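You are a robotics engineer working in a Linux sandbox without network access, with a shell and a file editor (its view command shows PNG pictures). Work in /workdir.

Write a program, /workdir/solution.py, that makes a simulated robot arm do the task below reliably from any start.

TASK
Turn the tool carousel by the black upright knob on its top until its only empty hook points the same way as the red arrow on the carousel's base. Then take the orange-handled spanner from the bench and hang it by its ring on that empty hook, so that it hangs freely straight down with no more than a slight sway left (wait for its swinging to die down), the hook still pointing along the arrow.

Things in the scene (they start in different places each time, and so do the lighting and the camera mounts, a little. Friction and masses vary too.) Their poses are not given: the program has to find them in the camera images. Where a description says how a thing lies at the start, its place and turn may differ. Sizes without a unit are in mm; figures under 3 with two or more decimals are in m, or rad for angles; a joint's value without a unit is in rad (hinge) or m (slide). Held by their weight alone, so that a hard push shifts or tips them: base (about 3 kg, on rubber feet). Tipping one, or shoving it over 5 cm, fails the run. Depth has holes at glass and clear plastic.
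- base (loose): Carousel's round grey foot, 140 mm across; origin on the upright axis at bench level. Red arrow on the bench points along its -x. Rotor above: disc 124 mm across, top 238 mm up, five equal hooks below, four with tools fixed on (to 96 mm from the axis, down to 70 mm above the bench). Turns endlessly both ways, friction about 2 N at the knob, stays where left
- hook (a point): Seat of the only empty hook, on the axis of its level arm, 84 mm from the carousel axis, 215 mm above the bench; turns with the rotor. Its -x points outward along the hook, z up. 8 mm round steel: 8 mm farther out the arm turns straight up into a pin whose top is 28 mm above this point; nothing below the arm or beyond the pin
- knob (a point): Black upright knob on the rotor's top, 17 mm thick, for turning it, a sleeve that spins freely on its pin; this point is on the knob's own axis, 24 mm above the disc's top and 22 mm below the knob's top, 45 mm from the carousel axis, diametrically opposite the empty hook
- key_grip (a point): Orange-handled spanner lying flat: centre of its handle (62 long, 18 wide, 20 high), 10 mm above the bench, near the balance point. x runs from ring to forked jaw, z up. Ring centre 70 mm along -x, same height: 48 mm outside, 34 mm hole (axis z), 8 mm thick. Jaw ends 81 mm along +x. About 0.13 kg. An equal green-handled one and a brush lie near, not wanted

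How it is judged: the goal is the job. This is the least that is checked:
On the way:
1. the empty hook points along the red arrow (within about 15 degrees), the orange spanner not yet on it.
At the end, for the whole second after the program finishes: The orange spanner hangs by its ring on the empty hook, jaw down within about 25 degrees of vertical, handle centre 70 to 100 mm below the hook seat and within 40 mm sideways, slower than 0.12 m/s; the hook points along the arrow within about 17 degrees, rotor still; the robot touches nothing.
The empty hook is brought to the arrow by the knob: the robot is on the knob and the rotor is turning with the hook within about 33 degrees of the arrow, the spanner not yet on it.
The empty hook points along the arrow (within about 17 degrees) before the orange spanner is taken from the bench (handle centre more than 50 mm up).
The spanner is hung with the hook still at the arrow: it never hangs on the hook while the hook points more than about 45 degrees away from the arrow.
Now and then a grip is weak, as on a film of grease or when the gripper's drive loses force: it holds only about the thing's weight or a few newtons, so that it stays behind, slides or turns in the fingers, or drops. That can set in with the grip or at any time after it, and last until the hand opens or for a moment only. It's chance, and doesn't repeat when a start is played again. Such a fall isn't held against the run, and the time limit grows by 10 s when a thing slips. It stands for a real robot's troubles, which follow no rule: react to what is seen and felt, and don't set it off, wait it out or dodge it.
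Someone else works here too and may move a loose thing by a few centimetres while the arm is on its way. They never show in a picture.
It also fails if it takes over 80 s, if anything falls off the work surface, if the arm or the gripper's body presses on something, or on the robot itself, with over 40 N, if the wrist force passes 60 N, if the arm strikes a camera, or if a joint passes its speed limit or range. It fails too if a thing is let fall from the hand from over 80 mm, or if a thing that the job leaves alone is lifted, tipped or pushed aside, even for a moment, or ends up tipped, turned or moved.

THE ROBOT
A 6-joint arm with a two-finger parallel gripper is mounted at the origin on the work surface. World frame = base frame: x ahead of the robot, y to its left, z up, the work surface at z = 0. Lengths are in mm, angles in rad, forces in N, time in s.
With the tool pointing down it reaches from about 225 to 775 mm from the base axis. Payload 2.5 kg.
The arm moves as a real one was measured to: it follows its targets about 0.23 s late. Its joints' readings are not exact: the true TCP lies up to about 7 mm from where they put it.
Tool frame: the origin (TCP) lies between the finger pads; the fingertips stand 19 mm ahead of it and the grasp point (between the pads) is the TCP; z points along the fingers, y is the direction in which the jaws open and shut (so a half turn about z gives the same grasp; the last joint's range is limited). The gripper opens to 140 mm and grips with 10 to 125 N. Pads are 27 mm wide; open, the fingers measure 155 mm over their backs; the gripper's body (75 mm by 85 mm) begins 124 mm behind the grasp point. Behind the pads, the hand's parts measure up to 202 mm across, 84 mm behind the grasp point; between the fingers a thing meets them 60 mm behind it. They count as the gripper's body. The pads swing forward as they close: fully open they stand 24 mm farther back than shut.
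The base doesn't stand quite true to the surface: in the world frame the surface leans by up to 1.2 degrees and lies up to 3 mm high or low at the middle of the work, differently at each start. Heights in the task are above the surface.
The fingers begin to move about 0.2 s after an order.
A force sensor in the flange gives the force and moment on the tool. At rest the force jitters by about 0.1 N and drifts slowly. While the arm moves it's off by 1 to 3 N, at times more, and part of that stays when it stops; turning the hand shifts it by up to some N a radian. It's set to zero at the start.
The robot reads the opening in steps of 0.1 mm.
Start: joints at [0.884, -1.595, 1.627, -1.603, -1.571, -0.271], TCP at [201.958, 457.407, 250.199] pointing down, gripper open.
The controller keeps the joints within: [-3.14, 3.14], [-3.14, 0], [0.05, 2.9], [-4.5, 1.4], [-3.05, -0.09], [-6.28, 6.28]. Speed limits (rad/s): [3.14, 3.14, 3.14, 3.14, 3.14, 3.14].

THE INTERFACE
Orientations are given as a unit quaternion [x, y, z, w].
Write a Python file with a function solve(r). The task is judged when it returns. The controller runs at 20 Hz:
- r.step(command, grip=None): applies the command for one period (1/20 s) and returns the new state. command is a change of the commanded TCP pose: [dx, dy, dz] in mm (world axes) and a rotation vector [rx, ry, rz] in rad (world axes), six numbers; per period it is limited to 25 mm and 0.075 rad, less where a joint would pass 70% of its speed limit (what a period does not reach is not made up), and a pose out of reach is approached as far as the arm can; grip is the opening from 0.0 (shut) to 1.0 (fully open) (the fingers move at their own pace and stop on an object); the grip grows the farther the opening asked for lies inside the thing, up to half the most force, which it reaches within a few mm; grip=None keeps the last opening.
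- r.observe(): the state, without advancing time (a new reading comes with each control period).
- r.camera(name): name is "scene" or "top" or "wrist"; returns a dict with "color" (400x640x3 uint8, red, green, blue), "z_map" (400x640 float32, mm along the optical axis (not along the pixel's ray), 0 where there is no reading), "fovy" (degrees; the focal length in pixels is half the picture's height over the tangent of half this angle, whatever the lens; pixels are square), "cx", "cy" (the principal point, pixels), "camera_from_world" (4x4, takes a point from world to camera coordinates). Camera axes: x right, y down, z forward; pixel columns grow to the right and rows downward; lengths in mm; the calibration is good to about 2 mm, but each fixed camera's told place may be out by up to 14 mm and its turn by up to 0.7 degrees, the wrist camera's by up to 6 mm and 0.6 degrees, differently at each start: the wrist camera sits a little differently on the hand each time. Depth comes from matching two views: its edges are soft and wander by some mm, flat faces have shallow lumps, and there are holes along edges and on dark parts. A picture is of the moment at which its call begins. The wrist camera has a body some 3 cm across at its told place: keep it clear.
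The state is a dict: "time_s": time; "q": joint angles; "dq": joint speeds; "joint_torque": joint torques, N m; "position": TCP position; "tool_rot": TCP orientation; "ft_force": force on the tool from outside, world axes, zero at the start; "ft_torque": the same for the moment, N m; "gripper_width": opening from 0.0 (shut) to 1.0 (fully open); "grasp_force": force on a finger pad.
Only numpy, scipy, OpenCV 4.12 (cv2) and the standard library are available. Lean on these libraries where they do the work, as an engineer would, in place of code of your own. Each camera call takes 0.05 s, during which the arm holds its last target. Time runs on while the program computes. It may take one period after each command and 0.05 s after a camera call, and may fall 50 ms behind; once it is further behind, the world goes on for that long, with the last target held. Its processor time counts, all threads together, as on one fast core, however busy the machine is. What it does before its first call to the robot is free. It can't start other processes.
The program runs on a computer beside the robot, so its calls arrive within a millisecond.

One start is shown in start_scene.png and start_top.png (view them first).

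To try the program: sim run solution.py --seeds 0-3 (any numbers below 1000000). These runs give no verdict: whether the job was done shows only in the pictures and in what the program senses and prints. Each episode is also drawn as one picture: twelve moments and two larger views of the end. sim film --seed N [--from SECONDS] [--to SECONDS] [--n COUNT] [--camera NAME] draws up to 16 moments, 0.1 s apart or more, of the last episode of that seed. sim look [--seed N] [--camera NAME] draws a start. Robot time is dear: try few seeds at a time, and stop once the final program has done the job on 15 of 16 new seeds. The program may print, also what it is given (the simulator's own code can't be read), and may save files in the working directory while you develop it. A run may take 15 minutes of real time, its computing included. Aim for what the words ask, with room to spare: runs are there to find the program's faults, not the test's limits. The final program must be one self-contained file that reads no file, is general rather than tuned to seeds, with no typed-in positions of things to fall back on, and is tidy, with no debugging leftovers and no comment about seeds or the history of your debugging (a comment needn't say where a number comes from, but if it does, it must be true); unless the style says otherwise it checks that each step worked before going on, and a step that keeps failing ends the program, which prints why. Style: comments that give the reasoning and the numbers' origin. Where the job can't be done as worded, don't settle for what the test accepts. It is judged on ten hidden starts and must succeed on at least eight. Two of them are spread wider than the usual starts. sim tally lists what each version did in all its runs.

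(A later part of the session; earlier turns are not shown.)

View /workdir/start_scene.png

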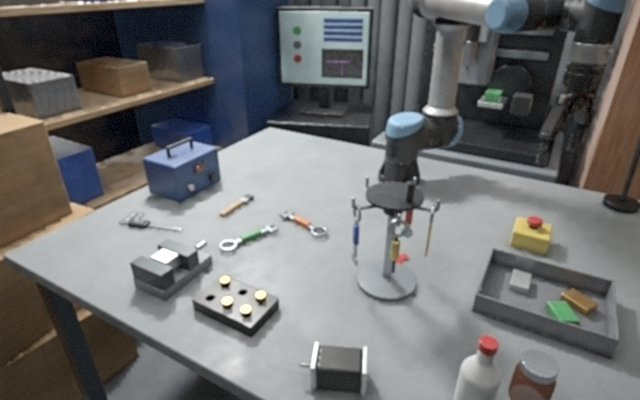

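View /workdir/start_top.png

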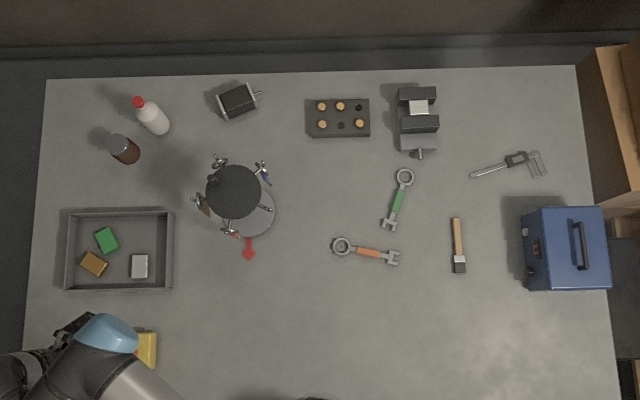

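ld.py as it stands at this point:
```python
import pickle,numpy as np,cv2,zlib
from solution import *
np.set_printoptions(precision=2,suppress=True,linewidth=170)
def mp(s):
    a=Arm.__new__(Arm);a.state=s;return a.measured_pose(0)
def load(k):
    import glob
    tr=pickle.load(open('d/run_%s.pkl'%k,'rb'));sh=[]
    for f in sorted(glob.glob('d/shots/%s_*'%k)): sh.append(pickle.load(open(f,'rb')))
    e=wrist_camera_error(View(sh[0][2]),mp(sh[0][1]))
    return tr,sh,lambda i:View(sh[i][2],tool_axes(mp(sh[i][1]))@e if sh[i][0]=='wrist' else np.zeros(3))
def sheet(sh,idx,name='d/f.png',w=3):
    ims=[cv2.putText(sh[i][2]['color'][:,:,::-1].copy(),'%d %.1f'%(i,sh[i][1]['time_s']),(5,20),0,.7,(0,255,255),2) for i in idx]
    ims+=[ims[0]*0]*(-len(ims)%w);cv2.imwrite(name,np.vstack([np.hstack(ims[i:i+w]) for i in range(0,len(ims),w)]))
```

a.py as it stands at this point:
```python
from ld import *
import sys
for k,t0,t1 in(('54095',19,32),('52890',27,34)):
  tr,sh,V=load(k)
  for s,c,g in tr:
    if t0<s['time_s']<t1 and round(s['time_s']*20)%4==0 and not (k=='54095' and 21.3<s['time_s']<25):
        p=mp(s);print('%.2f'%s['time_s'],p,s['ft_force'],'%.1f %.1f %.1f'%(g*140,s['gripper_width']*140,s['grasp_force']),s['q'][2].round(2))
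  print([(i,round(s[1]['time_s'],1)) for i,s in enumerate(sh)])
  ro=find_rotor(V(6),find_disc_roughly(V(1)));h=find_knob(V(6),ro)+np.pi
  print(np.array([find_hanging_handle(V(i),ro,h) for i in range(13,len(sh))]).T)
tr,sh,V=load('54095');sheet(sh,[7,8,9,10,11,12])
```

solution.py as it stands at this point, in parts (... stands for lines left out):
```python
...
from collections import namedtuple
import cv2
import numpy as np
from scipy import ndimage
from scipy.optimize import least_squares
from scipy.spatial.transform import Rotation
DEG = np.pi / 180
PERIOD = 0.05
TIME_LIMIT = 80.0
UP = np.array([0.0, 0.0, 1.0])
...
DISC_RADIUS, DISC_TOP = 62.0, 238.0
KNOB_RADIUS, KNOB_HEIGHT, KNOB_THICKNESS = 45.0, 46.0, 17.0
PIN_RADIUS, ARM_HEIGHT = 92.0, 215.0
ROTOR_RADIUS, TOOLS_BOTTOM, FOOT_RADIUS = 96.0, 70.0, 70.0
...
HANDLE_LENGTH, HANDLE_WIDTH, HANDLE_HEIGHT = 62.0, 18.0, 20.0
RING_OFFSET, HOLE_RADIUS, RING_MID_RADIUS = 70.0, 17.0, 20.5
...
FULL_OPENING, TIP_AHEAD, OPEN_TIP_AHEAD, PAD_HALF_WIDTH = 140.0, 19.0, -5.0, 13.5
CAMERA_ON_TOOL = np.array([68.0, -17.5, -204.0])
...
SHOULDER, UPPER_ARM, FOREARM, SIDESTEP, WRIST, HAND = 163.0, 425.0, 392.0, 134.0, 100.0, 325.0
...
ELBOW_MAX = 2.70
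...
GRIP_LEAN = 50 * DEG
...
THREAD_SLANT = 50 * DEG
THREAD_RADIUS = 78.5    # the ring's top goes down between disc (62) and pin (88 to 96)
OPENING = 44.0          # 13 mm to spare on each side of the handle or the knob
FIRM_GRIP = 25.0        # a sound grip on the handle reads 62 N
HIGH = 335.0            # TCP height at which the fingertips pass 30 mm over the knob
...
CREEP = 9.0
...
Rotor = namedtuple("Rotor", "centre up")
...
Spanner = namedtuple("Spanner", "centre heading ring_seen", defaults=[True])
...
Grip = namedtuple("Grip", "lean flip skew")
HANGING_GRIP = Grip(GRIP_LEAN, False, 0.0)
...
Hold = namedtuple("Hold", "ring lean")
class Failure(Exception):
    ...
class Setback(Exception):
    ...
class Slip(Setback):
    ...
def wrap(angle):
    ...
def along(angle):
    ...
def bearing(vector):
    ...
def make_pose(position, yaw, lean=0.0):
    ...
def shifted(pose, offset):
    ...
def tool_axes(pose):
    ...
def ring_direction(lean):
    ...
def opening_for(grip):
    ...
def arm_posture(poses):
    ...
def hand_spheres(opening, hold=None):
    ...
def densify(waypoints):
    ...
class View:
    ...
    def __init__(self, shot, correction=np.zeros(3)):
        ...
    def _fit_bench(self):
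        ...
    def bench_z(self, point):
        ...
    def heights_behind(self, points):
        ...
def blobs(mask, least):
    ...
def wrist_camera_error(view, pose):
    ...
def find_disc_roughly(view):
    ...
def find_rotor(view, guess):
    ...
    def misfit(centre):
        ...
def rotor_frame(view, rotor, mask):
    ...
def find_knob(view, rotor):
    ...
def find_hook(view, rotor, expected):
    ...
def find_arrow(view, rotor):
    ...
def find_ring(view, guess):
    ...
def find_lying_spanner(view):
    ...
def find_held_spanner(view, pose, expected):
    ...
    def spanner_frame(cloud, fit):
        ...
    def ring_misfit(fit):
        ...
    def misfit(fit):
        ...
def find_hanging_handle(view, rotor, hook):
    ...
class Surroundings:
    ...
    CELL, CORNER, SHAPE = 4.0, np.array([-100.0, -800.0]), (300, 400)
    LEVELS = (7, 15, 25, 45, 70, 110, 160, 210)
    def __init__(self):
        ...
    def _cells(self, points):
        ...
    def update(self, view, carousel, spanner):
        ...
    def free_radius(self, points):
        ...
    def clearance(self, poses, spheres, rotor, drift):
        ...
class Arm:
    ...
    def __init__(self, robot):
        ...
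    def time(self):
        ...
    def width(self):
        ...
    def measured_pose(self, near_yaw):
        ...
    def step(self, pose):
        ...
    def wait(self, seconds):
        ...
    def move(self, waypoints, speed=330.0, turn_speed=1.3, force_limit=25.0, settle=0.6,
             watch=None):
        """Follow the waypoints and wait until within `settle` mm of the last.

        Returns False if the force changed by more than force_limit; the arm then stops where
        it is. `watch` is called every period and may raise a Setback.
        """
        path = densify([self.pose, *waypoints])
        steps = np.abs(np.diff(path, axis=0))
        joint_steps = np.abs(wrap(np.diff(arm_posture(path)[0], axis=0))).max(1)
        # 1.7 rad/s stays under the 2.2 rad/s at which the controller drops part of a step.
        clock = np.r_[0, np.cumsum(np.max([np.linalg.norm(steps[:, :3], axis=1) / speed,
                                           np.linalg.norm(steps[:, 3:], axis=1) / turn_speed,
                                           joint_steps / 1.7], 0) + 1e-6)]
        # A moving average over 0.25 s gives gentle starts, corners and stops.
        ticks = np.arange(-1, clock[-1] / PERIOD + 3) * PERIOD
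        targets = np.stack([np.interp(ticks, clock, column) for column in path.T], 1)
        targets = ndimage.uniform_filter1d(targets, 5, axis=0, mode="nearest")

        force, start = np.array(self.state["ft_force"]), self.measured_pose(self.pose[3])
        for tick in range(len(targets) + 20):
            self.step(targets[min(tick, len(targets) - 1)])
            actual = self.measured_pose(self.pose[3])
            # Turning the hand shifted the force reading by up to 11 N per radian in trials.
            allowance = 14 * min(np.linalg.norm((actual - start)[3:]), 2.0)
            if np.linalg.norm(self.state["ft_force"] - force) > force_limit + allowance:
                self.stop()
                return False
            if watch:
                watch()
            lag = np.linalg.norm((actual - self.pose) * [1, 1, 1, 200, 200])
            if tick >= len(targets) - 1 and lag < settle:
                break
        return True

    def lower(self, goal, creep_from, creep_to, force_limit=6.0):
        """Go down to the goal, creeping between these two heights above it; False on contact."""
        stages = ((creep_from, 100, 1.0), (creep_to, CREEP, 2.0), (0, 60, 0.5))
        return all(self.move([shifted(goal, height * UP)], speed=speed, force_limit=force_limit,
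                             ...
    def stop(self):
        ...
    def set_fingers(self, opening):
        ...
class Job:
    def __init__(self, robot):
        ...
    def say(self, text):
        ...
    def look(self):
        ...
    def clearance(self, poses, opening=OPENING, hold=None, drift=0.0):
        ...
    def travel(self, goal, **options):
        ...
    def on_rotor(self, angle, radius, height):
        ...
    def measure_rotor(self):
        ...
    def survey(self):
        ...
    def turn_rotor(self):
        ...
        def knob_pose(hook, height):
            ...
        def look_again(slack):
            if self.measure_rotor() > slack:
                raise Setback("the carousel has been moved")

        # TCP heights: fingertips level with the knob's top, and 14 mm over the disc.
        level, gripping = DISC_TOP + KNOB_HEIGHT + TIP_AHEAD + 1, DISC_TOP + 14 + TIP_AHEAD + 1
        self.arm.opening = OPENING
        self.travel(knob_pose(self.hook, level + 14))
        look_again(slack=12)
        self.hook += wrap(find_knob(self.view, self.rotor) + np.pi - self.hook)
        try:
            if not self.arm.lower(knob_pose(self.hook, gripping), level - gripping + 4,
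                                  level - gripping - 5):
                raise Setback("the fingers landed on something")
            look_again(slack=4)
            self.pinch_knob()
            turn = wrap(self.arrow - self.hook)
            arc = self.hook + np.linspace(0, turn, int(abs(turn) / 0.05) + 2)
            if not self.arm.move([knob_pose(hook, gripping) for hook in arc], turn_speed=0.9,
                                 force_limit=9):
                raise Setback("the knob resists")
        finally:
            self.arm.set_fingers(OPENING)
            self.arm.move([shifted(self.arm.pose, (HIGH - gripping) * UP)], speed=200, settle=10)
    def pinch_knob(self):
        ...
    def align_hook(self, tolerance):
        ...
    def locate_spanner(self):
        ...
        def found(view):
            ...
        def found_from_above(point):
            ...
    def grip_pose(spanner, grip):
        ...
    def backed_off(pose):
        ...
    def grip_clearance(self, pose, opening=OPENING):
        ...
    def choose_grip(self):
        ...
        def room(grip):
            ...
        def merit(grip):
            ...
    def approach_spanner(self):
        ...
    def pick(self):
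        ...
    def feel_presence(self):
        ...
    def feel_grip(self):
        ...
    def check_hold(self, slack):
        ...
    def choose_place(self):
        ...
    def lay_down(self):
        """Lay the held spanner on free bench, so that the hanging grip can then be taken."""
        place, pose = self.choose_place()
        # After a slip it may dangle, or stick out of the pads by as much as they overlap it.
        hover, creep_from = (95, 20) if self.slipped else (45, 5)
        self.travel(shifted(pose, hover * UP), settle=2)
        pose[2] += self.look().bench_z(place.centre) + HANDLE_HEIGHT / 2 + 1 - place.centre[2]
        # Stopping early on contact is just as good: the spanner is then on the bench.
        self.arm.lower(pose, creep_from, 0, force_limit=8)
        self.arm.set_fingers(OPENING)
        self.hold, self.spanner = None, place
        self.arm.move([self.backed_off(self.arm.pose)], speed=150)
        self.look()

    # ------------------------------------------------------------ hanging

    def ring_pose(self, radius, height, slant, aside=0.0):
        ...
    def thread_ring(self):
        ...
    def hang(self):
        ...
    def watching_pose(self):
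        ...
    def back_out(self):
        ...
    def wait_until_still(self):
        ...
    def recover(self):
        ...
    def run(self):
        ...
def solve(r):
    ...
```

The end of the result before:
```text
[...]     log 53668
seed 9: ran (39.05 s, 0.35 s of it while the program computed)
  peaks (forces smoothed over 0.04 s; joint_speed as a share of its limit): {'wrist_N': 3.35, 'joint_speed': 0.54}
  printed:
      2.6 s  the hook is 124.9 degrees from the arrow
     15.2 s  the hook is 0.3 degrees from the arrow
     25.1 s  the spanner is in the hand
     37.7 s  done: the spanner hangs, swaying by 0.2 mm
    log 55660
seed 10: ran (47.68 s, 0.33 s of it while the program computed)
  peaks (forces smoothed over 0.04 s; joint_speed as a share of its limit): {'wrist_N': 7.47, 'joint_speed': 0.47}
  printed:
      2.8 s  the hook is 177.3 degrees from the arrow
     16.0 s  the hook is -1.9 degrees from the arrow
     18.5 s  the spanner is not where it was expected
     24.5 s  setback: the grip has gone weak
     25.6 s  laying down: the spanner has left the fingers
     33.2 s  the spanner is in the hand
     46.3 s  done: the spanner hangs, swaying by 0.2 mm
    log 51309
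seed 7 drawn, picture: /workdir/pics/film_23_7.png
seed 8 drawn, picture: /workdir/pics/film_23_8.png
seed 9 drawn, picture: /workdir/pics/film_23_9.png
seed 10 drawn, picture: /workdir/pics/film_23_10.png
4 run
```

```bash
cd /workdir; cat > a.py <<'E'
from ld import *
for k,t0,t1 in(('53668',22.3,24.8),('51309',23.1,25.6),('55660',23.8,25.2)):
  tr,sh,V=load(k);print(k)
  for s,c,g in tr:
    if t0<s['time_s']<t1 and (round(s['time_s']*20)%2==0):
        p=mp(s);print('%.2f'%s['time_s'],p,s['ft_force'],'%.1f %.1f %.1f'%(g*140,s['gripper_width']*140,s['grasp_force']))
  for i,s in enumerate(sh[:13]):
    if i>4:print(i,round(s[1]['time_s'],1),find_lying_spanner(V(i)))
tr,sh,V=load('51309');sheet(sh,[5,6,7,8,9,10])
E
python3 a.py; sim film --seed 8 --from 22.4 --to 24.6 --n 12 --camera wrist; sim tally | tail -4
```

View /workdir/d/f.png

```text
53668
22.38 [ 443.28 -315.21   25.29   -0.52   -0.87] [3.   9.46 5.04] 44.0 44.0 0.0
22.48 [ 443.26 -315.24   24.46   -0.52   -0.87] [3.26 9.92 4.88] 44.0 44.0 0.0
22.58 [ 443.26 -315.23   24.07   -0.52   -0.87] [3.02 9.86 5.25] 0.0 44.0 0.0
22.68 [ 443.27 -315.24   23.91   -0.52   -0.87] [2.9  9.72 4.98] 0.0 44.0 0.0
22.78 [ 443.31 -315.24   23.84   -0.52   -0.87] [2.92 9.53 4.93] 0.0 34.1 0.0
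22.88 [ 443.24 -315.22   24.04   -0.52   -0.87] [3.29 9.42 6.36] 0.0 14.5 61.7
22.98 [ 443.24 -315.28   24.01   -0.52   -0.87] [3.56 9.84 7.89] 0.0 14.5 61.9
23.08 [ 443.25 -315.22   24.02   -0.52   -0.87] [3.23 9.4  8.28] 0.0 14.5 62.0
23.18 [ 443.25 -315.21   24.21   -0.52   -0.87] [2.71 9.49 4.73] 0.0 17.8 4.2
23.28 [ 443.31 -315.26   24.78   -0.52   -0.87] [3.52 9.41 5.58] 0.0 17.8 3.3
23.38 [ 443.27 -315.27   24.49   -0.52   -0.87] [3.2  9.56 5.22] 0.0 17.8 3.3
23.48 [ 443.25 -315.29   24.22   -0.52   -0.87] [3.44 9.22 5.34] 0.0 17.8 3.2
23.58 [ 443.26 -315.26   24.1    -0.52   -0.87] [2.77 9.23 5.4 ] 0.0 17.8 3.2
23.68 [ 443.28 -315.26   24.05   -0.52   -0.87] [2.96 9.5  5.28] 0.0 17.8 3.2
23.78 [ 443.26 -315.23   24.21   -0.52   -0.87] [3.35 9.83 4.53] 0.0 17.8 3.2
23.88 [ 443.57 -315.55   27.56   -0.52   -0.87] [3.05 9.76 3.17] 0.0 17.8 2.9
23.98 [ 444.86 -317.02   38.83   -0.52   -0.87] [2.59 9.61 3.07] 0.0 17.6 1.2
24.08 [ 447.44 -319.97   59.24   -0.52   -0.87] [1.92 8.42 4.8 ] 0.0 0.1 0.0
24.18 [ 449.57 -322.49   75.85   -0.52   -0.87] [2.69 8.89 7.91] 0.0 0.0 0.0
24.28 [ 449.21 -322.01   73.33   -0.52   -0.87] [3.59 9.56 7.16] 0.0 0.0 0.0
24.38 [ 447.68 -320.3    61.88   -0.52   -0.87] [2.05 9.68 4.32] 0.0 0.0 0.0
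24.48 [ 446.73 -319.18   54.42   -0.52   -0.87] [3.26 9.71 5.31] 0.0 0.0 0.0
24.58 [ 446.3  -318.71   50.87   -0.52   -0.87] [3.15 9.55 5.03] 0.0 0.0 0.0
24.68 [ 446.11 -318.51   49.28   -0.52   -0.87] [3.31 9.33 4.75] 0.0 0.0 0.0
24.78 [ 446.04 -318.43   48.58   -0.52   -0.87] [2.87 9.25 4.96] 44.0 0.0 0.0
5 15.1 None
6 17.4 Spanner(centre=array([ 435.61, -310.27,    6.76]), heading=np.float64(-0.5240733887258948), ring_seen=np.True_)
7 19.1 Spanner(centre=array([ 439.94, -313.33,    8.26]), heading=np.float64(-0.516339357251984), ring_seen=np.True_)
8 26.9 Spanner(centre=array([ 439.26, -314.09,    8.21]), heading=np.float64(-0.5072506483659406), ring_seen=np.True_)
9 27.6 Spanner(centre=array([ 439.79, -314.42,    8.25]), heading=np.float64(-0.5091891210419031), ring_seen=np.True_)
10 32.3 None
11 34.8 None
12 36.6 None
51309
23.12 [ 465.49 -193.72   27.98   -1.08   -0.87] [4.37 2.29 1.89] 44.0 44.0 0.0
23.18 [ 465.49 -193.69   27.11   -1.08   -0.87] [4.69 2.12 1.43] 44.0 44.0 0.0
23.23 [ 465.47 -193.72   26.41   -1.08   -0.87] [4.58 2.37 1.47] 44.0 44.0 0.0
23.27 [ 465.47 -193.71   25.91   -1.08   -0.87] [4.6  2.37 1.42] 44.0 44.0 0.0
23.32 [ 465.48 -193.7    25.61   -1.08   -0.87] [4.3  2.16 1.32] 44.0 44.0 0.0
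23.38 [ 465.48 -193.73   25.38   -1.08   -0.87] [4.42 2.2  1.28] 44.0 44.0 0.0
23.43 [ 465.48 -193.73   25.21   -1.08   -0.87] [4.65 2.15 1.02] 0.0 44.0 0.0
23.48 [ 465.47 -193.72   25.1    -1.08   -0.87] [4.18 2.17 1.72] 0.0 44.0 0.0
23.52 [ 465.48 -193.75   25.04   -1.08   -0.87] [4.27 2.25 1.33] 0.0 44.0 0.0
23.57 [ 465.47 -193.72   25.     -1.08   -0.87] [4.73 1.92 1.39] 0.0 44.0 0.0
23.62 [ 465.48 -193.7    24.98   -1.08   -0.87] [4.6  2.24 1.56] 0.0 34.1 0.0
23.68 [ 465.48 -193.73   24.94   -1.08   -0.87] [4.55 2.04 1.43] 0.0 21.6 0.0
23.73 [ 465.5  -193.72   25.17   -1.08   -0.87] [5.04 1.86 3.02] 0.0 14.4 61.7
23.77 [ 465.51 -193.7    25.15   -1.08   -0.87] [4.94 1.81 4.63] 0.0 14.4 61.9
23.82 [ 465.52 -193.72   25.2    -1.08   -0.87] [4.94 1.56 4.57] 0.0 14.4 61.9
23.88 [ 465.5  -193.7    25.17   -1.08   -0.87] [5.17 1.77 4.85] 0.0 14.4 61.9
23.93 [ 465.52 -193.72   25.14   -1.08   -0.87] [4.74 1.76 4.48] 0.0 14.4 62.0
23.98 [ 465.51 -193.73   25.1    -1.08   -0.87] [ 4.51  2.45 -0.21] 0.0 17.0 20.0
24.02 [ 465.49 -193.71   25.34   -1.08   -0.87] [ 4.27  2.58 -0.04] 0.0 17.6 8.3
24.07 [ 465.48 -193.75   25.82   -1.08   -0.87] [4.09 2.05 1.04] 0.0 17.6 7.1
24.12 [ 465.53 -193.73   25.88   -1.08   -0.87] [4.74 1.88 1.1 ] 0.0 17.6 6.9
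24.18 [ 465.55 -193.76   25.79   -1.08   -0.87] [4.91 1.7  1.54] 0.0 17.6 6.9
24.23 [ 465.52 -193.77   25.65   -1.08   -0.87] [4.81 2.1  1.78] 0.0 17.6 7.0
24.27 [ 465.52 -193.74   25.52   -1.08   -0.87] [4.87 1.82 1.91] 0.0 17.6 6.9
24.32 [ 465.52 -193.71   25.41   -1.08   -0.87] [4.99 2.05 1.82] 0.0 17.6 6.9
24.38 [ 465.54 -193.74   25.33   -1.08   -0.87] [4.79 1.82 1.99] 0.0 17.6 6.9
24.43 [ 465.53 -193.73   25.29   -1.08   -0.87] [4.72 2.31 1.92] 0.0 17.6 6.9
24.48 [ 465.52 -193.71   25.25   -1.08   -0.87] [4.74 2.14 1.82] 0.0 17.6 6.9
24.52 [ 465.53 -193.72   25.21   -1.08   -0.87] [4.44 2.07 1.84] 0.0 17.6 6.9
24.57 [ 465.49 -193.72   25.18   -1.08   -0.87] [4.67 2.23 1.64] 0.0 17.6 6.9
24.62 [ 465.47 -193.69   25.37   -1.08   -0.87] [4.88 2.07 0.71] 0.0 17.6 6.8
24.68 [ 465.26 -193.46   26.26   -1.07   -0.87] [5.01 2.07 0.42] 0.0 17.6 6.6
24.73 [ 464.89 -193.1    28.66   -1.07   -0.87] [ 5.14  2.26 -0.54] 0.0 17.6 6.1
24.77 [ 464.22 -192.33   33.05   -1.07   -0.87] [ 5.31  2.65 -0.44] 0.0 17.6 4.9
24.82 [ 463.28 -191.25   39.86   -1.07   -0.87] [ 5.04  1.39 -0.95] 0.0 17.1 2.5
24.88 [ 462.04 -189.84   49.14   -1.07   -0.87] [ 5.69  1.81 -0.13] 0.0 1.9 0.0
24.93 [ 460.63 -188.21   60.25   -1.06   -0.87] [5.25 2.65 0.84] 0.0 0.0 0.0
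24.98 [ 459.42 -186.74   70.77   -1.06   -0.87] [4.52 3.24 4.05] 0.0 0.0 0.0
25.02 [ 458.8  -185.9    76.93   -1.06   -0.87] [4.34 3.07 4.03] 0.0 0.0 0.0
25.07 [ 458.72 -185.79   77.79   -1.06   -0.87] [3.82 2.88 2.71] 0.0 0.0 0.0
25.12 [ 459.06 -186.28   74.41   -1.06   -0.87] [4.68 3.22 2.11] 0.0 0.0 0.0
25.18 [ 459.73 -187.1    68.62   -1.06   -0.87] [3.8  2.25 0.87] 0.0 0.0 0.0
25.23 [ 460.28 -187.81   63.01   -1.06   -0.87] [4.36 2.43 1.03] 0.0 0.0 0.0
25.27 [ 460.75 -188.4    58.62   -1.07   -0.87] [4.85 2.01 0.52] 0.0 0.0 0.0
25.32 [ 461.11 -188.85   55.49   -1.07   -0.87] [4.62 1.87 0.87] 0.0 0.0 0.0
25.38 [ 461.4  -189.16   53.33   -1.07   -0.87] [4.45 2.49 0.84] 0.0 0.0 0.0
25.43 [ 461.57 -189.37   51.84   -1.07   -0.87] [4.66 2.54 1.43] 0.0 0.0 0.0
25.48 [ 461.74 -189.54   50.88   -1.07   -0.87] [4.25 2.2  1.54] 0.0 0.0 0.0
25.52 [ 461.85 -189.64   50.25   -1.07   -0.87] [4.86 2.71 1.58] 0.0 0.0 0.0
25.57 [ 461.89 -189.7    49.84   -1.07   -0.87] [4.66 2.21 1.08] 0.0 0.0 0.0
5 16.0 Spanner(centre=array([ 460.29, -181.  ,    6.72]), heading=np.float64(2.0966864196160726), ring_seen=np.False_)
6 18.5 Spanner(centre=array([ 460.4 , -185.4 ,    7.94]), heading=np.float64(-1.0680767064116505), ring_seen=np.True_)
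7 19.9 Spanner(centre=array([ 463.65, -190.35,    9.34]), heading=np.float64(-1.0751400387645447), ring_seen=np.True_)
8 27.8 Spanner(centre=array([ 463.27, -189.78,    9.39]), heading=np.float64(-1.059623396867835), ring_seen=np.True_)
9 28.5 Spanner(centre=array([ 463.9 , -190.42,    9.29]), heading=np.float64(-1.066699598363026), ring_seen=np.True_)
10 33.2 None
11 36.2 None
12 38.0 None
55660
23.90 [555.76 -78.37  20.02   2.42  -0.87] [-2.08  4.48 -0.67] 0.0 44.0 0.0
24.00 [555.78 -78.35  19.92   2.42  -0.87] [-2.36  4.5  -0.94] 0.0 44.0 0.0
24.10 [555.77 -78.34  19.87   2.42  -0.87] [-2.46  4.49 -0.81] 0.0 21.6 0.0
24.20 [555.87 -78.4   20.11   2.42  -0.87] [-2.98  4.9   1.57] 0.0 14.6 62.1
24.30 [555.86 -78.42  20.12   2.42  -0.87] [-3.07  4.83  1.57] 0.0 14.6 62.1
24.40 [555.85 -78.49  20.2    2.42  -0.87] [-2.12  3.82  0.64] 0.0 14.6 62.1
24.50 [555.64 -78.36  20.97   2.42  -0.87] [-1.99  4.61 -3.41] 0.0 14.6 61.6
24.60 [555.61 -78.32  24.96   2.42  -0.87] [-1.81  4.58 -3.95] 0.0 14.6 61.5
24.70 [555.73 -78.33  32.52   2.42  -0.87] [-2.56  5.02 -3.17] 0.0 14.6 61.6
24.80 [555.86 -78.34  41.17   2.42  -0.87] [-3.01  4.95 -2.73] 0.0 14.6 61.6
24.90 [555.86 -78.33  47.9    2.42  -0.87] [-2.41  5.07 -2.78] 0.0 14.6 61.6
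25.00 [555.81 -78.33  51.68   2.42  -0.87] [-2.65  4.81 -2.96] 0.0 14.6 61.6
25.10 [555.73 -78.32  53.35   2.42  -0.87] [-2.63  4.63 -3.2 ] 0.0 14.7 57.8
5 15.2 None
6 16.9 Spanner(centre=array([562.52, -82.07,   5.59]), heading=np.float64(2.4182134204955616), ring_seen=np.True_)
7 20.4 Spanner(centre=array([558.61, -80.93,   4.28]), heading=np.float64(2.420829678220398), ring_seen=np.True_)
8 25.1 None
9 28.4 None
10 29.6 None
11 36.6 None
12 36.7 None
picture: /workdir/pics/part_1_8.png
version 5, dbg.py: 4 runs, on seeds 3-6; peak wrist force 8 N, highest fall 0 mm, largest shift of a thing to be left alone 0 mm
version 6, t.py: 3 runs, on seeds 4-6; peak wrist force 17 N, highest fall 0 mm, largest shift of a thing to be left alone 0 mm
version 7, dbg.py: 4 runs, on seeds 7-10; peak wrist force 8 N, highest fall 0 mm, largest shift of a thing to be left alone 0 mm
The program as it stands hasn't run.
```

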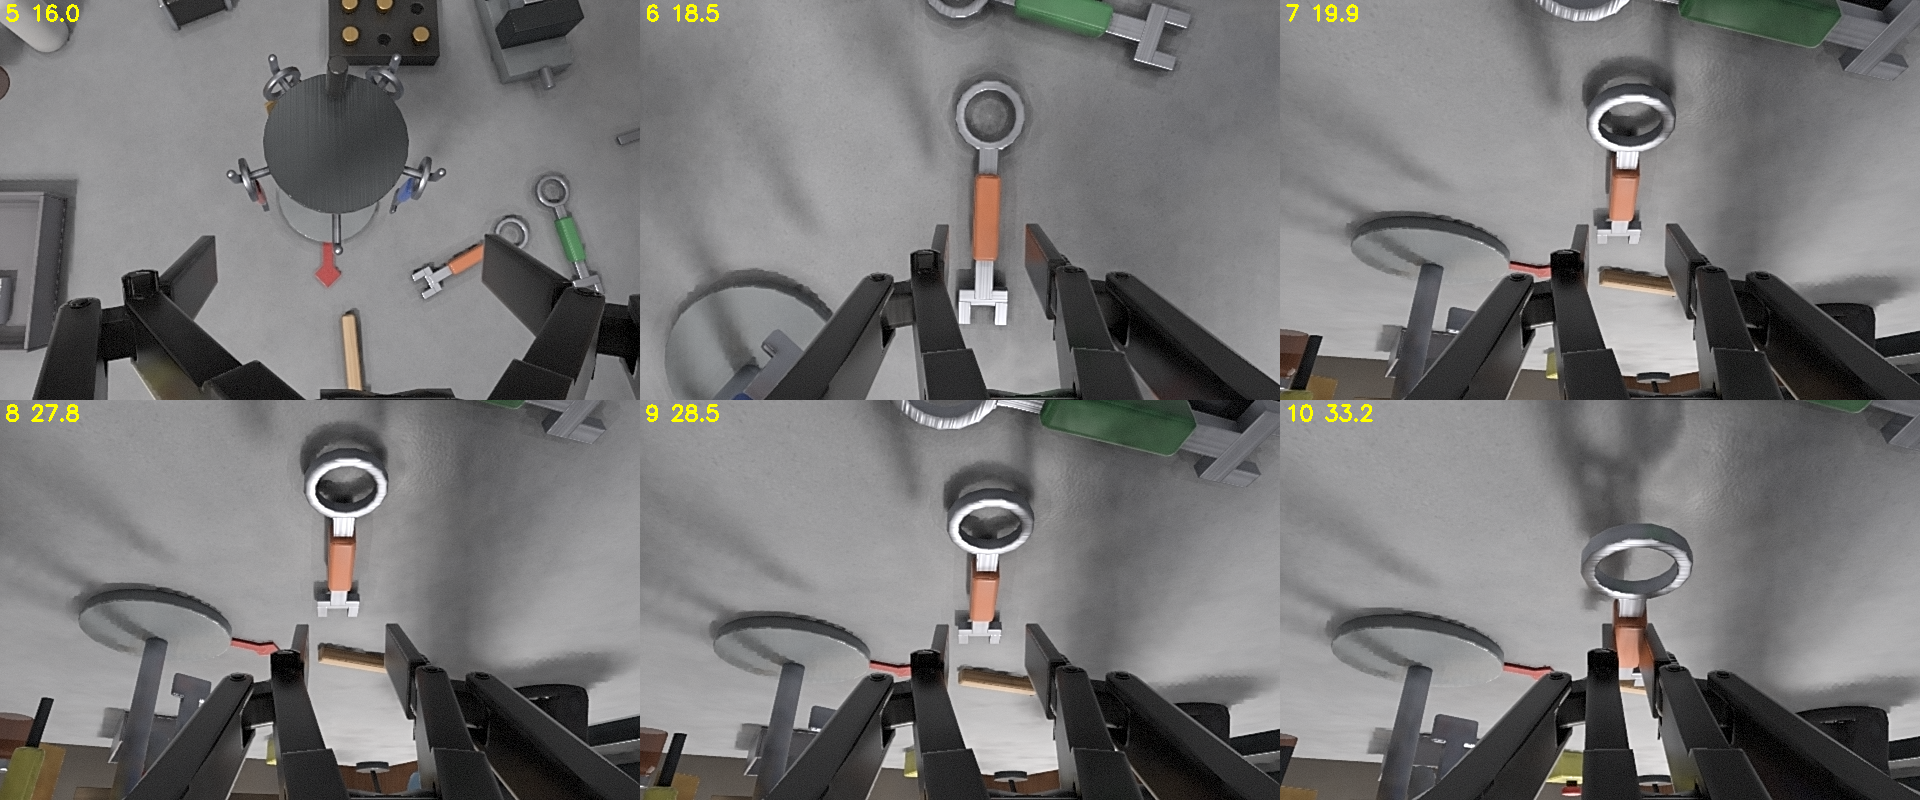

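```bash
cd /workdir; python3 - <<'E'
s=open('solution.py').read()
def rep(a,b):
    global s
    assert s.count(a)==1,(s.count(a),a); s=s.replace(a,b)
rep('''        place, pose = self.choose_place()
        # After a slip it may dangle, or stick out of the pads by as much as they overlap it.
        hover, creep_from = (95, 20) if self.slipped else (45, 5)
        self.travel(shifted(pose, hover * UP), settle=2)
        pose[2] += self.look().bench_z(place.centre) + HANDLE_HEIGHT / 2 + 1 - place.centre[2]
        # Stopping early on contact is just as good: the spanner is then on the bench.
        self.arm.lower(pose, creep_from, 0, force_limit=8)
''','''        # After a slip it may dangle, or stick out of the pads by as much as they overlap it.
        hover, creep_from = (95, 20) if self.slipped else (45, 5)
        rise = self.arm.pose - self.picked_at
        if self.slipped and np.linalg.norm(rise * [5, 5, 1, 200, 200]) < 45:
            # It has hardly left the bench, so it goes back where it was.
            place, pose = self.spanner, shifted(self.picked_at, 1 * UP)
            creep_from = np.clip(rise[2], 0, creep_from)
        else:
            place, pose = self.choose_place()
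            self.travel(shifted(pose, hover * UP), settle=2)
            pose[2] += self.look().bench_z(place.centre) + HANDLE_HEIGHT / 2 + 1 - place.centre[2]
        # Stopping early on contact is just as good: the spanner is then on the bench.
        self.arm.lower(pose, creep_from, 0, force_limit=8)
''')
rep('''                break
        return True
''','''                return True
        if lag > 5:
            self.stop()
            raise Setback("the arm did not reach its pose")
        return True
''')
rep("(HIGH - gripping) * UP)], speed=200, settle=10)","(level + 20 - gripping) * UP)], speed=200,\n                          settle=10)")
open('solution.py','w').write(s)
E
cat > inj.py <<'E'
_step = Arm.step
ST = {'t0': None, 'done': False}
def step(self, pose):
    keep = self.opening
    j = ST.get('job')
    if j is not None and not ST['done']:
        if ST['t0'] is None and j.hold is not None and eval(TRIG): ST['t0'] = self.time; print('INJECT', self.time, self.pose)
        if ST['t0'] is not None:
            if keep > 0 or self.time - ST['t0'] > DUR: ST['done'] = True
            else: self.opening = OPEN
    _step(self, pose); self.opening = keep
Arm.step = step
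_run = Job.run
def run(self): ST['job'] = self; _run(self)
Job.run = run
E
rm -f d/shots/*
t(){ (cat solution.py; echo "VERB=0;TRIG='$2';OPEN=$3;DUR=$4"; cat inj.py wrap_tail.py) > inj_$1.py; sim run inj_$1.py --seeds $1; }
t 11 "pose[2]>225 and np.linalg.norm((pose[:3]-j.rotor.centre)[:2])<175" 26 0.25
t 12 "abs(pose[4]+0.17)<0.02 and pose[2]>200 and np.linalg.norm((pose[:3]-j.rotor.centre)[:2])<165" 26 0.25
t 13 "abs(pose[4]+0.17)<0.03 and 170<pose[2]<200 and np.linalg.norm((pose[:3]-j.rotor.centre)[:2])<165" 26 0.25
t 14 "pose[2]>200" 17.3 20
```

```text
seed 11: stopped at 80.00 s: out of time (80.0 s, 0.22 s of it while the program computed)
  peaks (forces smoothed over 0.04 s; joint_speed as a share of its limit): {'wrist_N': 12.78, 'joint_speed': 0.53}
  printed:
      2.2 s  the hook is -90.6 degrees from the arrow
     15.2 s  the hook is -2.4 degrees from the arrow
     22.7 s  setback: the grip has gone weak
     30.1 s  moving the spanner to where it can be gripped for hanging
     44.8 s  setback: the grip has gone weak
     52.4 s  the spanner is in the hand
    INJECT 53.975 [341.7  69.3 259.1  -0.    0.3]
     54.8 s  setback: the grip has gone weak
     55.4 s  laying down: the spanner has left the fingers
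     57.2 s  the hook is -2.1 degrees from the arrow
     66.2 s  moving the spanner to where it can be gripped for hanging
seed 11 drawn, picture: /workdir/pics/film_24_11.png
1 run
seed 12: ran (36.14 s, 0.14 s of it while the program computed)
  peaks (forces smoothed over 0.04 s; joint_speed as a share of its limit): {'wrist_N': 4.83, 'joint_speed': 0.48}
  printed:
      2.2 s  the hook is -142.1 degrees from the arrow
     15.1 s  the hook is -2.6 degrees from the arrow
     18.1 s  the spanner is not where it was expected
     24.3 s  the spanner is in the hand
    INJECT 27.625 [383.   98.4 232.    0.   -0.1]
     28.5 s  setback: the grip has gone weak
     29.1 s  laying down: the spanner has left the fingers
     32.3 s  the hook is -2.5 degrees from the arrow
     34.8 s  done: the spanner hangs, swaying by 1.4 mm
    log 53490
seed 12 drawn, picture: /workdir/pics/film_25_12.png
1 run
seed 13: ran (45.11 s, 0.06 s of it while the program computed)
  peaks (forces smoothed over 0.04 s; joint_speed as a share of its limit): {'wrist_N': 3.64, 'joint_speed': 0.46}; upsets: ['base was moved 32 mm at 7.3 s']
  printed:
      2.3 s  the hook is -71.8 degrees from the arrow
      8.8 s  turning: the carousel has been moved
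     11.2 s  the hook is -72.1 degrees from the arrow
     23.6 s  the hook is -1.4 degrees from the arrow
     31.8 s  the spanner is in the hand
    INJECT 36.7583 [483.1 152.9 202.    0.1  -0.2]
     37.9 s  setback: the spanner has left the fingers
     41.3 s  the hook is -1.7 degrees from the arrow
     43.8 s  done: the spanner hangs, swaying by 0.4 mm
    log 54277
seed 13 drawn, picture: /workdir/pics/film_26_13.png
1 run
seed 14: ran (62.83 s, 0.33 s of it while the program computed)
  peaks (forces smoothed over 0.04 s; joint_speed as a share of its limit): {'wrist_N': 5.57, 'joint_speed': 0.53}
  printed:
      2.2 s  the hook is 144.9 degrees from the arrow
     15.1 s  the hook is 0.4 degrees from the arrow
     25.1 s  the spanner is in the hand
    INJECT 27.275 [468.8 -39.6 199.7  -0.7  -0.1]
     28.3 s  setback: the grip has gone weak
     39.7 s  the hook is -0.7 degrees from the arrow
     48.3 s  the spanner is in the hand
     61.4 s  done: the spanner hangs, swaying by 0.4 mm
    log 51301
seed 14 drawn, picture: /workdir/pics/film_27_14.png
1 run
```

View /workdir/pics/film_24_11.png

```bash
cd /workdir; cat > a.py <<'E'
from ld import *
for k in('51301','54277'):
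  tr,sh,V=load(k);print(k,[round(s[1]['time_s'],1) for s in sh[:24]])
  for s,c,g in tr[::10]:
    if k=='51301' or 4<s['time_s']<10: print('%.1f'%s['time_s'],mp(s),'%.0f %.0f'%(g*140,s['grasp_force']))
E
python3 a.py
```

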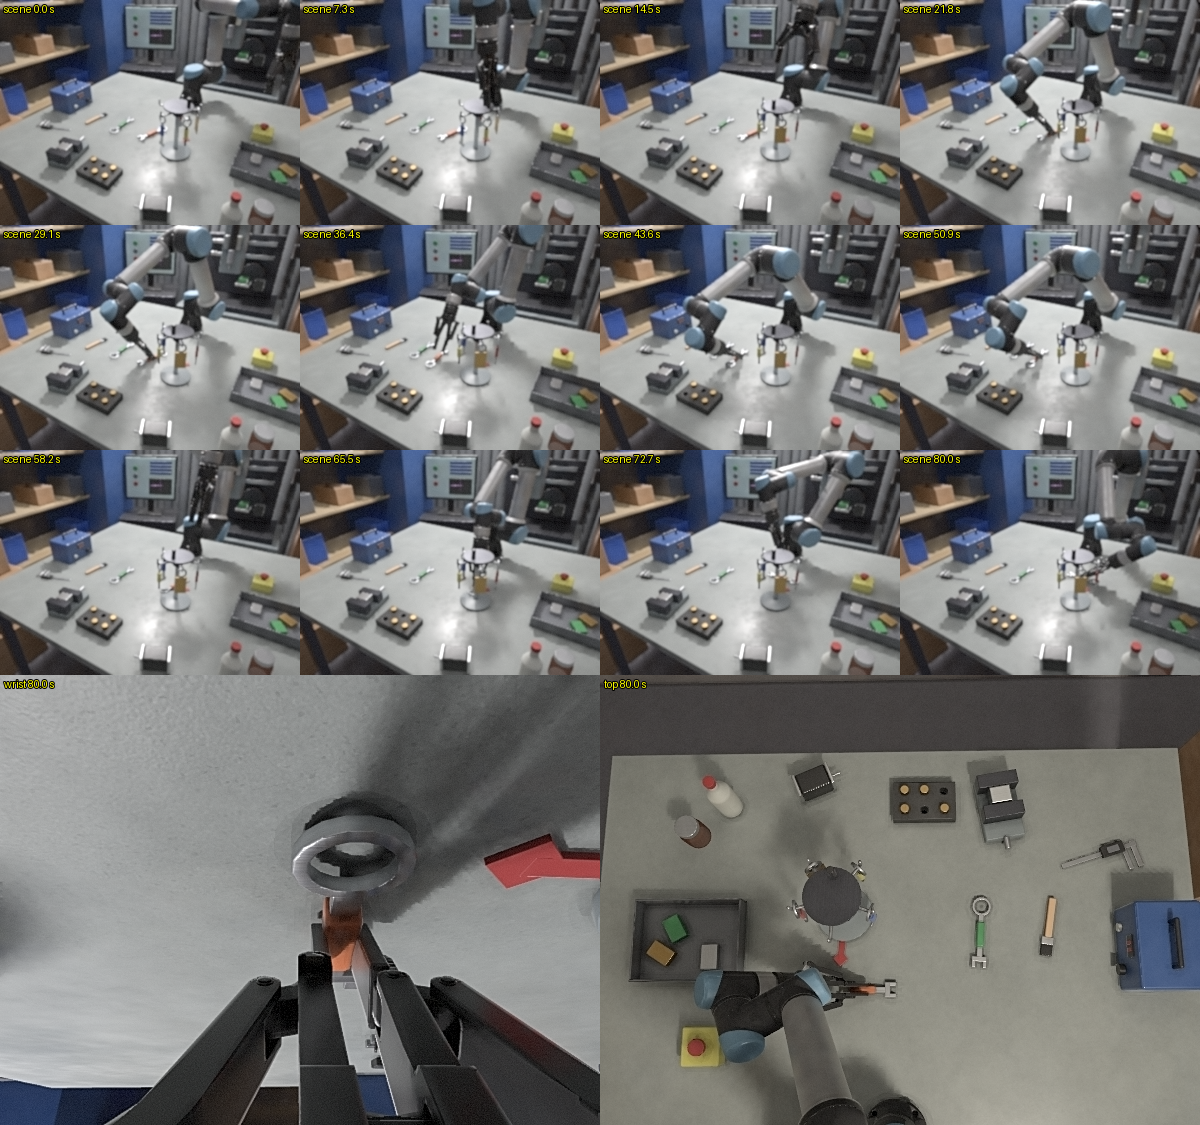

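```text
51301 [0.0, 0.2, 2.2, 3.6, 6.5, 15.1, 17.4, 20.4, 25.1, 29.6, 36.7, 39.7, 42.8, 48.3, 51.0, 52.8, 60.3, 60.4, 60.4, 60.5, 60.5, 60.6, 60.6, 60.7]
0.3 [201.92 457.41 250.2    1.16  -0.  ] 140 0
0.8 [253.45 400.05 269.46   0.99   0.07] 140 0
1.3 [356.83 281.64 308.07   0.66   0.21] 140 0
1.8 [443.91 179.09 341.09   0.38   0.34] 140 0
2.4 [452.2  168.29 344.49   0.35   0.35] 44 0
2.9 [486.35 161.42 330.68   0.65   0.12] 44 0
3.4 [523.17 154.85 313.23   0.97  -0.13] 44 0
3.9 [525.03 154.25 310.66   0.99  -0.14] 44 0
4.4 [525.48 153.43 303.41   1.    -0.14] 44 0
4.9 [525.52 153.42 300.28   1.    -0.14] 44 0
5.4 [525.51 153.42 295.84   1.    -0.14] 44 0
5.9 [525.57 153.41 287.74   1.    -0.14] 44 0
6.4 [525.5  153.43 268.41   1.    -0.14] 44 0
7.0 [525.59 153.34 267.36   1.    -0.14] 17 2
7.5 [529.47 151.07 267.34   1.1   -0.14] 17 2
8.0 [547.83 146.12 267.3    1.52  -0.14] 17 2
8.5 [567.52 149.53 267.29   1.97  -0.14] 17 2
9.0 [583.77 161.08 267.25   2.42  -0.14] 17 2
9.5 [593.26 178.67 267.16   2.87  -0.14] 17 2
10.0 [594.18 198.6  267.13  -2.96  -0.14] 17 2
10.5 [592.14 206.71 267.07  -2.78  -0.14] 17 2
11.0 [591.93 207.14 266.94  -2.77  -0.14] 44 0
11.5 [591.97 207.15 281.66  -2.77  -0.14] 44 0
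12.0 [591.87 207.18 325.56  -2.77  -0.14] 140 0
12.5 [575.71 200.86 363.77   3.13  -0.08] 140 0
13.0 [548.38 190.11 364.85   2.5    0.02] 140 0
13.5 [520.79 179.2  365.01   1.85   0.12] 140 0
14.0 [493.34 168.46 365.31   1.21   0.22] 140 0
14.5 [466.04 158.07 363.43   0.58   0.31] 140 0
15.0 [457.27 154.74 341.54   0.37   0.35] 140 0
15.5 [465.15 119.27 337.68   0.31   0.34] 140 0
16.0 [497.85 -31.84 325.37   0.05   0.28] 140 0
16.5 [ 531.14 -192.66  312.59   -0.22    0.23] 140 0
17.0 [ 557.28 -324.01  301.05   -0.44    0.18] 140 0
17.6 [ 559.28 -335.49  299.63   -0.47    0.17] 44 0
18.1 [ 558.56 -330.73  263.88   -0.86    0.01] 44 0
18.6 [ 556.77 -322.88  209.81   -1.46   -0.23] 44 0
19.1 [ 555.65 -315.8   155.5    -2.06   -0.48] 44 0
19.6 [ 555.37 -310.77  101.38   -2.66   -0.71] 44 0
20.1 [ 553.12 -304.05   71.24   -3.     -0.86] 44 0
20.6 [ 553.56 -303.01   69.43   -3.03   -0.87] 44 0
21.1 [ 574.91 -302.03   49.31   -3.03   -0.87] 44 0
21.6 [ 577.91 -301.94   46.22   -3.03   -0.87] 44 0
22.1 [ 577.93 -301.93   42.24   -3.03   -0.87] 44 0
22.6 [ 577.94 -301.94   37.79   -3.03   -0.87] 44 0
23.1 [ 577.94 -301.89   33.29   -3.03   -0.87] 44 0
23.6 [ 577.94 -301.91   27.81   -3.03   -0.87] 44 0
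24.1 [ 577.94 -301.94   25.63   -3.03   -0.87] 0 0
24.6 [ 577.82 -301.86   30.83   -3.03   -0.87] 0 62
25.1 [ 577.91 -301.96   59.17   -3.03   -0.87] 0 62
25.7 [ 570.63 -284.11   68.72   -2.86   -0.81] 0 62
26.2 [ 546.16 -222.46  101.11   -2.31   -0.62] 0 62
26.7 [ 516.36 -151.85  138.79   -1.7    -0.4 ] 0 62
27.2 [487.37 -82.92 175.94  -1.08  -0.19] 0 62
27.7 [460.23 -17.93 211.2   -0.5    0.01] 17 11
28.2 [466.8  -33.61 202.53  -0.64  -0.04] 17 11
28.7 [457.05 -28.17 191.37  -0.64  -0.14] 17 11
29.2 [395.99  11.28 130.56  -0.55  -0.71] 17 11
29.7 [378.76  22.56 116.06  -0.53  -0.87] 17 11
30.2 [378.72  22.6   87.38  -0.53  -0.87] 17 11
30.7 [378.56  22.7   47.05  -0.53  -0.87] 17 11
31.2 [378.56  22.65  42.97  -0.53  -0.87] 17 11
31.7 [378.55  22.69  38.99  -0.53  -0.87] 17 11
32.2 [378.61  22.66  34.49  -0.53  -0.87] 17 11
32.7 [378.57  22.67  30.    -0.53  -0.87] 17 11
33.2 [378.54  22.69  25.5   -0.53  -0.87] 17 11
33.7 [378.54  22.7   23.43  -0.53  -0.87] 17 11
34.2 [378.57  22.68  23.35  -0.53  -0.87] 17 11
34.7 [378.54  22.68  23.37  -0.53  -0.87] 44 11
35.2 [378.53  22.71  23.49  -0.53  -0.87] 44 0
35.7 [398.01  11.5   56.35  -0.53  -0.87] 44 0
36.2 [404.97   7.43  68.91  -0.53  -0.87] 44 0
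36.7 [405.07   7.37  69.12  -0.53  -0.87] 44 0
37.3 [389.45 -14.   127.07  -0.53  -0.87] 140 0
37.8 [378.47   6.22 233.59  -0.29  -0.64] 140 0
38.3 [395.15  94.84 306.81   0.16  -0.2 ] 140 0
38.8 [447.87 151.62 337.65   0.36   0.28] 140 0
39.3 [456.96 156.18 339.77   0.37   0.35] 140 0
39.9 [456.91 156.16 339.78   0.37   0.35] 44 0
40.4 [404.   118.45 324.27   0.27   0.22] 44 0
40.9 [383.09  46.28 266.27  -0.09  -0.28] 44 0
41.4 [370.4  -20.38 201.29  -0.45  -0.78] 44 0
41.9 [397.82   4.15  83.85  -0.51  -0.87] 44 0
42.4 [402.15  10.32  66.36  -0.52  -0.87] 44 0
42.9 [402.21  10.42  66.06  -0.52  -0.87] 44 0
43.4 [384.74  20.02  49.23  -0.52  -0.87] 44 0
43.9 [378.71  23.32  43.47  -0.53  -0.87] 44 0
44.4 [378.65  23.36  40.42  -0.53  -0.87] 44 0
44.9 [378.63  23.36  35.95  -0.53  -0.87] 44 0
45.4 [378.6   23.37  31.43  -0.53  -0.87] 44 0
45.9 [378.65  23.35  27.28  -0.53  -0.87] 44 0
46.4 [378.63  23.36  22.56  -0.53  -0.87] 44 0
46.9 [378.64  23.36  22.43  -0.53  -0.87] 44 0
47.4 [378.56  23.41  22.61  -0.53  -0.87] 0 62
47.9 [378.64  23.35  35.42  -0.53  -0.87] 0 61
48.5 [378.66  23.29  57.02  -0.53  -0.87] 0 61
49.0 [378.58  23.33  92.51  -0.3   -0.58] 0 61
49.5 [378.74  23.47 155.02   0.09  -0.07] 0 61
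50.0 [401.93  50.68 230.58   0.36   0.28] 0 61
50.5 [421.41  76.02 261.53   0.38   0.3 ] 0 61
51.0 [421.79  76.52 262.16   0.38   0.3 ] 0 61
51.5 [417.76  95.73 251.21   0.38   0.14] 0 61
52.0 [410.69 133.69 229.75   0.38  -0.17] 0 61
52.5 [410.26 135.37 228.99   0.38  -0.19] 0 61
53.1 [410.69 135.37 227.99   0.38  -0.19] 0 61
53.6 [411.67 135.42 208.21   0.38  -0.19] 0 61
54.1 [411.63 135.45 189.51   0.38  -0.19] 0 61
54.6 [417.28 137.74 177.99   0.38  -0.05] 0 61
55.1 [435.37 144.86 156.75   0.38   0.29] 0 61
55.6 [457.28 153.4  143.39   0.38   0.62] 0 61
56.1 [460.67 155.29 142.58   0.38   0.69] 0 61
56.6 [460.71 155.31 142.57   0.38   0.69] 0 61
57.1 [460.51 155.26 140.46   0.38   0.69] 0 61
57.6 [460.08 155.11 136.01   0.38   0.69] 0 61
58.1 [460.34 154.92 134.24   0.38   0.69] 0 62
58.6 [460.38 154.7  134.3    0.38   0.69] 44 62
59.1 [459.18 154.23 134.49   0.38   0.68] 44 0
59.6 [425.98 140.3  156.73   0.38   0.42] 44 0
60.1 [390.25 127.1  183.23   0.38   0.38] 44 0
54277 [0.0, 0.1, 2.3, 4.8, 7.7, 11.2, 13.5, 16.4, 23.6, 27.1, 31.8, 34.8, 36.0, 40.0, 41.3, 42.7, 42.8, 42.8, 42.9, 42.9, 43.0, 43.0, 43.1, 43.1]
4.2 [653.39 230.02 317.38  -1.64  -0.1 ] 44 0
4.7 [661.92 235.9  313.95  -1.82  -0.14] 44 0
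5.2 [662.39 235.08 306.48  -1.85  -0.14] 44 0
5.8 [662.5  234.78 303.47  -1.85  -0.14] 44 0
6.2 [662.48 234.78 299.27  -1.85  -0.14] 44 0
6.8 [662.49 234.79 295.41  -1.85  -0.14] 44 0
7.2 [662.55 234.79 278.14  -1.85  -0.14] 44 0
7.8 [662.46 234.8  268.18  -1.85  -0.14] 44 0
8.3 [662.41 234.77 268.7   -1.85  -0.14] 44 0
8.8 [662.8  234.8  314.51  -1.85  -0.14] 140 0
9.3 [652.81 228.54 358.95  -1.7   -0.1 ] 140 0
9.8 [612.91 204.67 364.98  -1.1    0.05] 140 0
```

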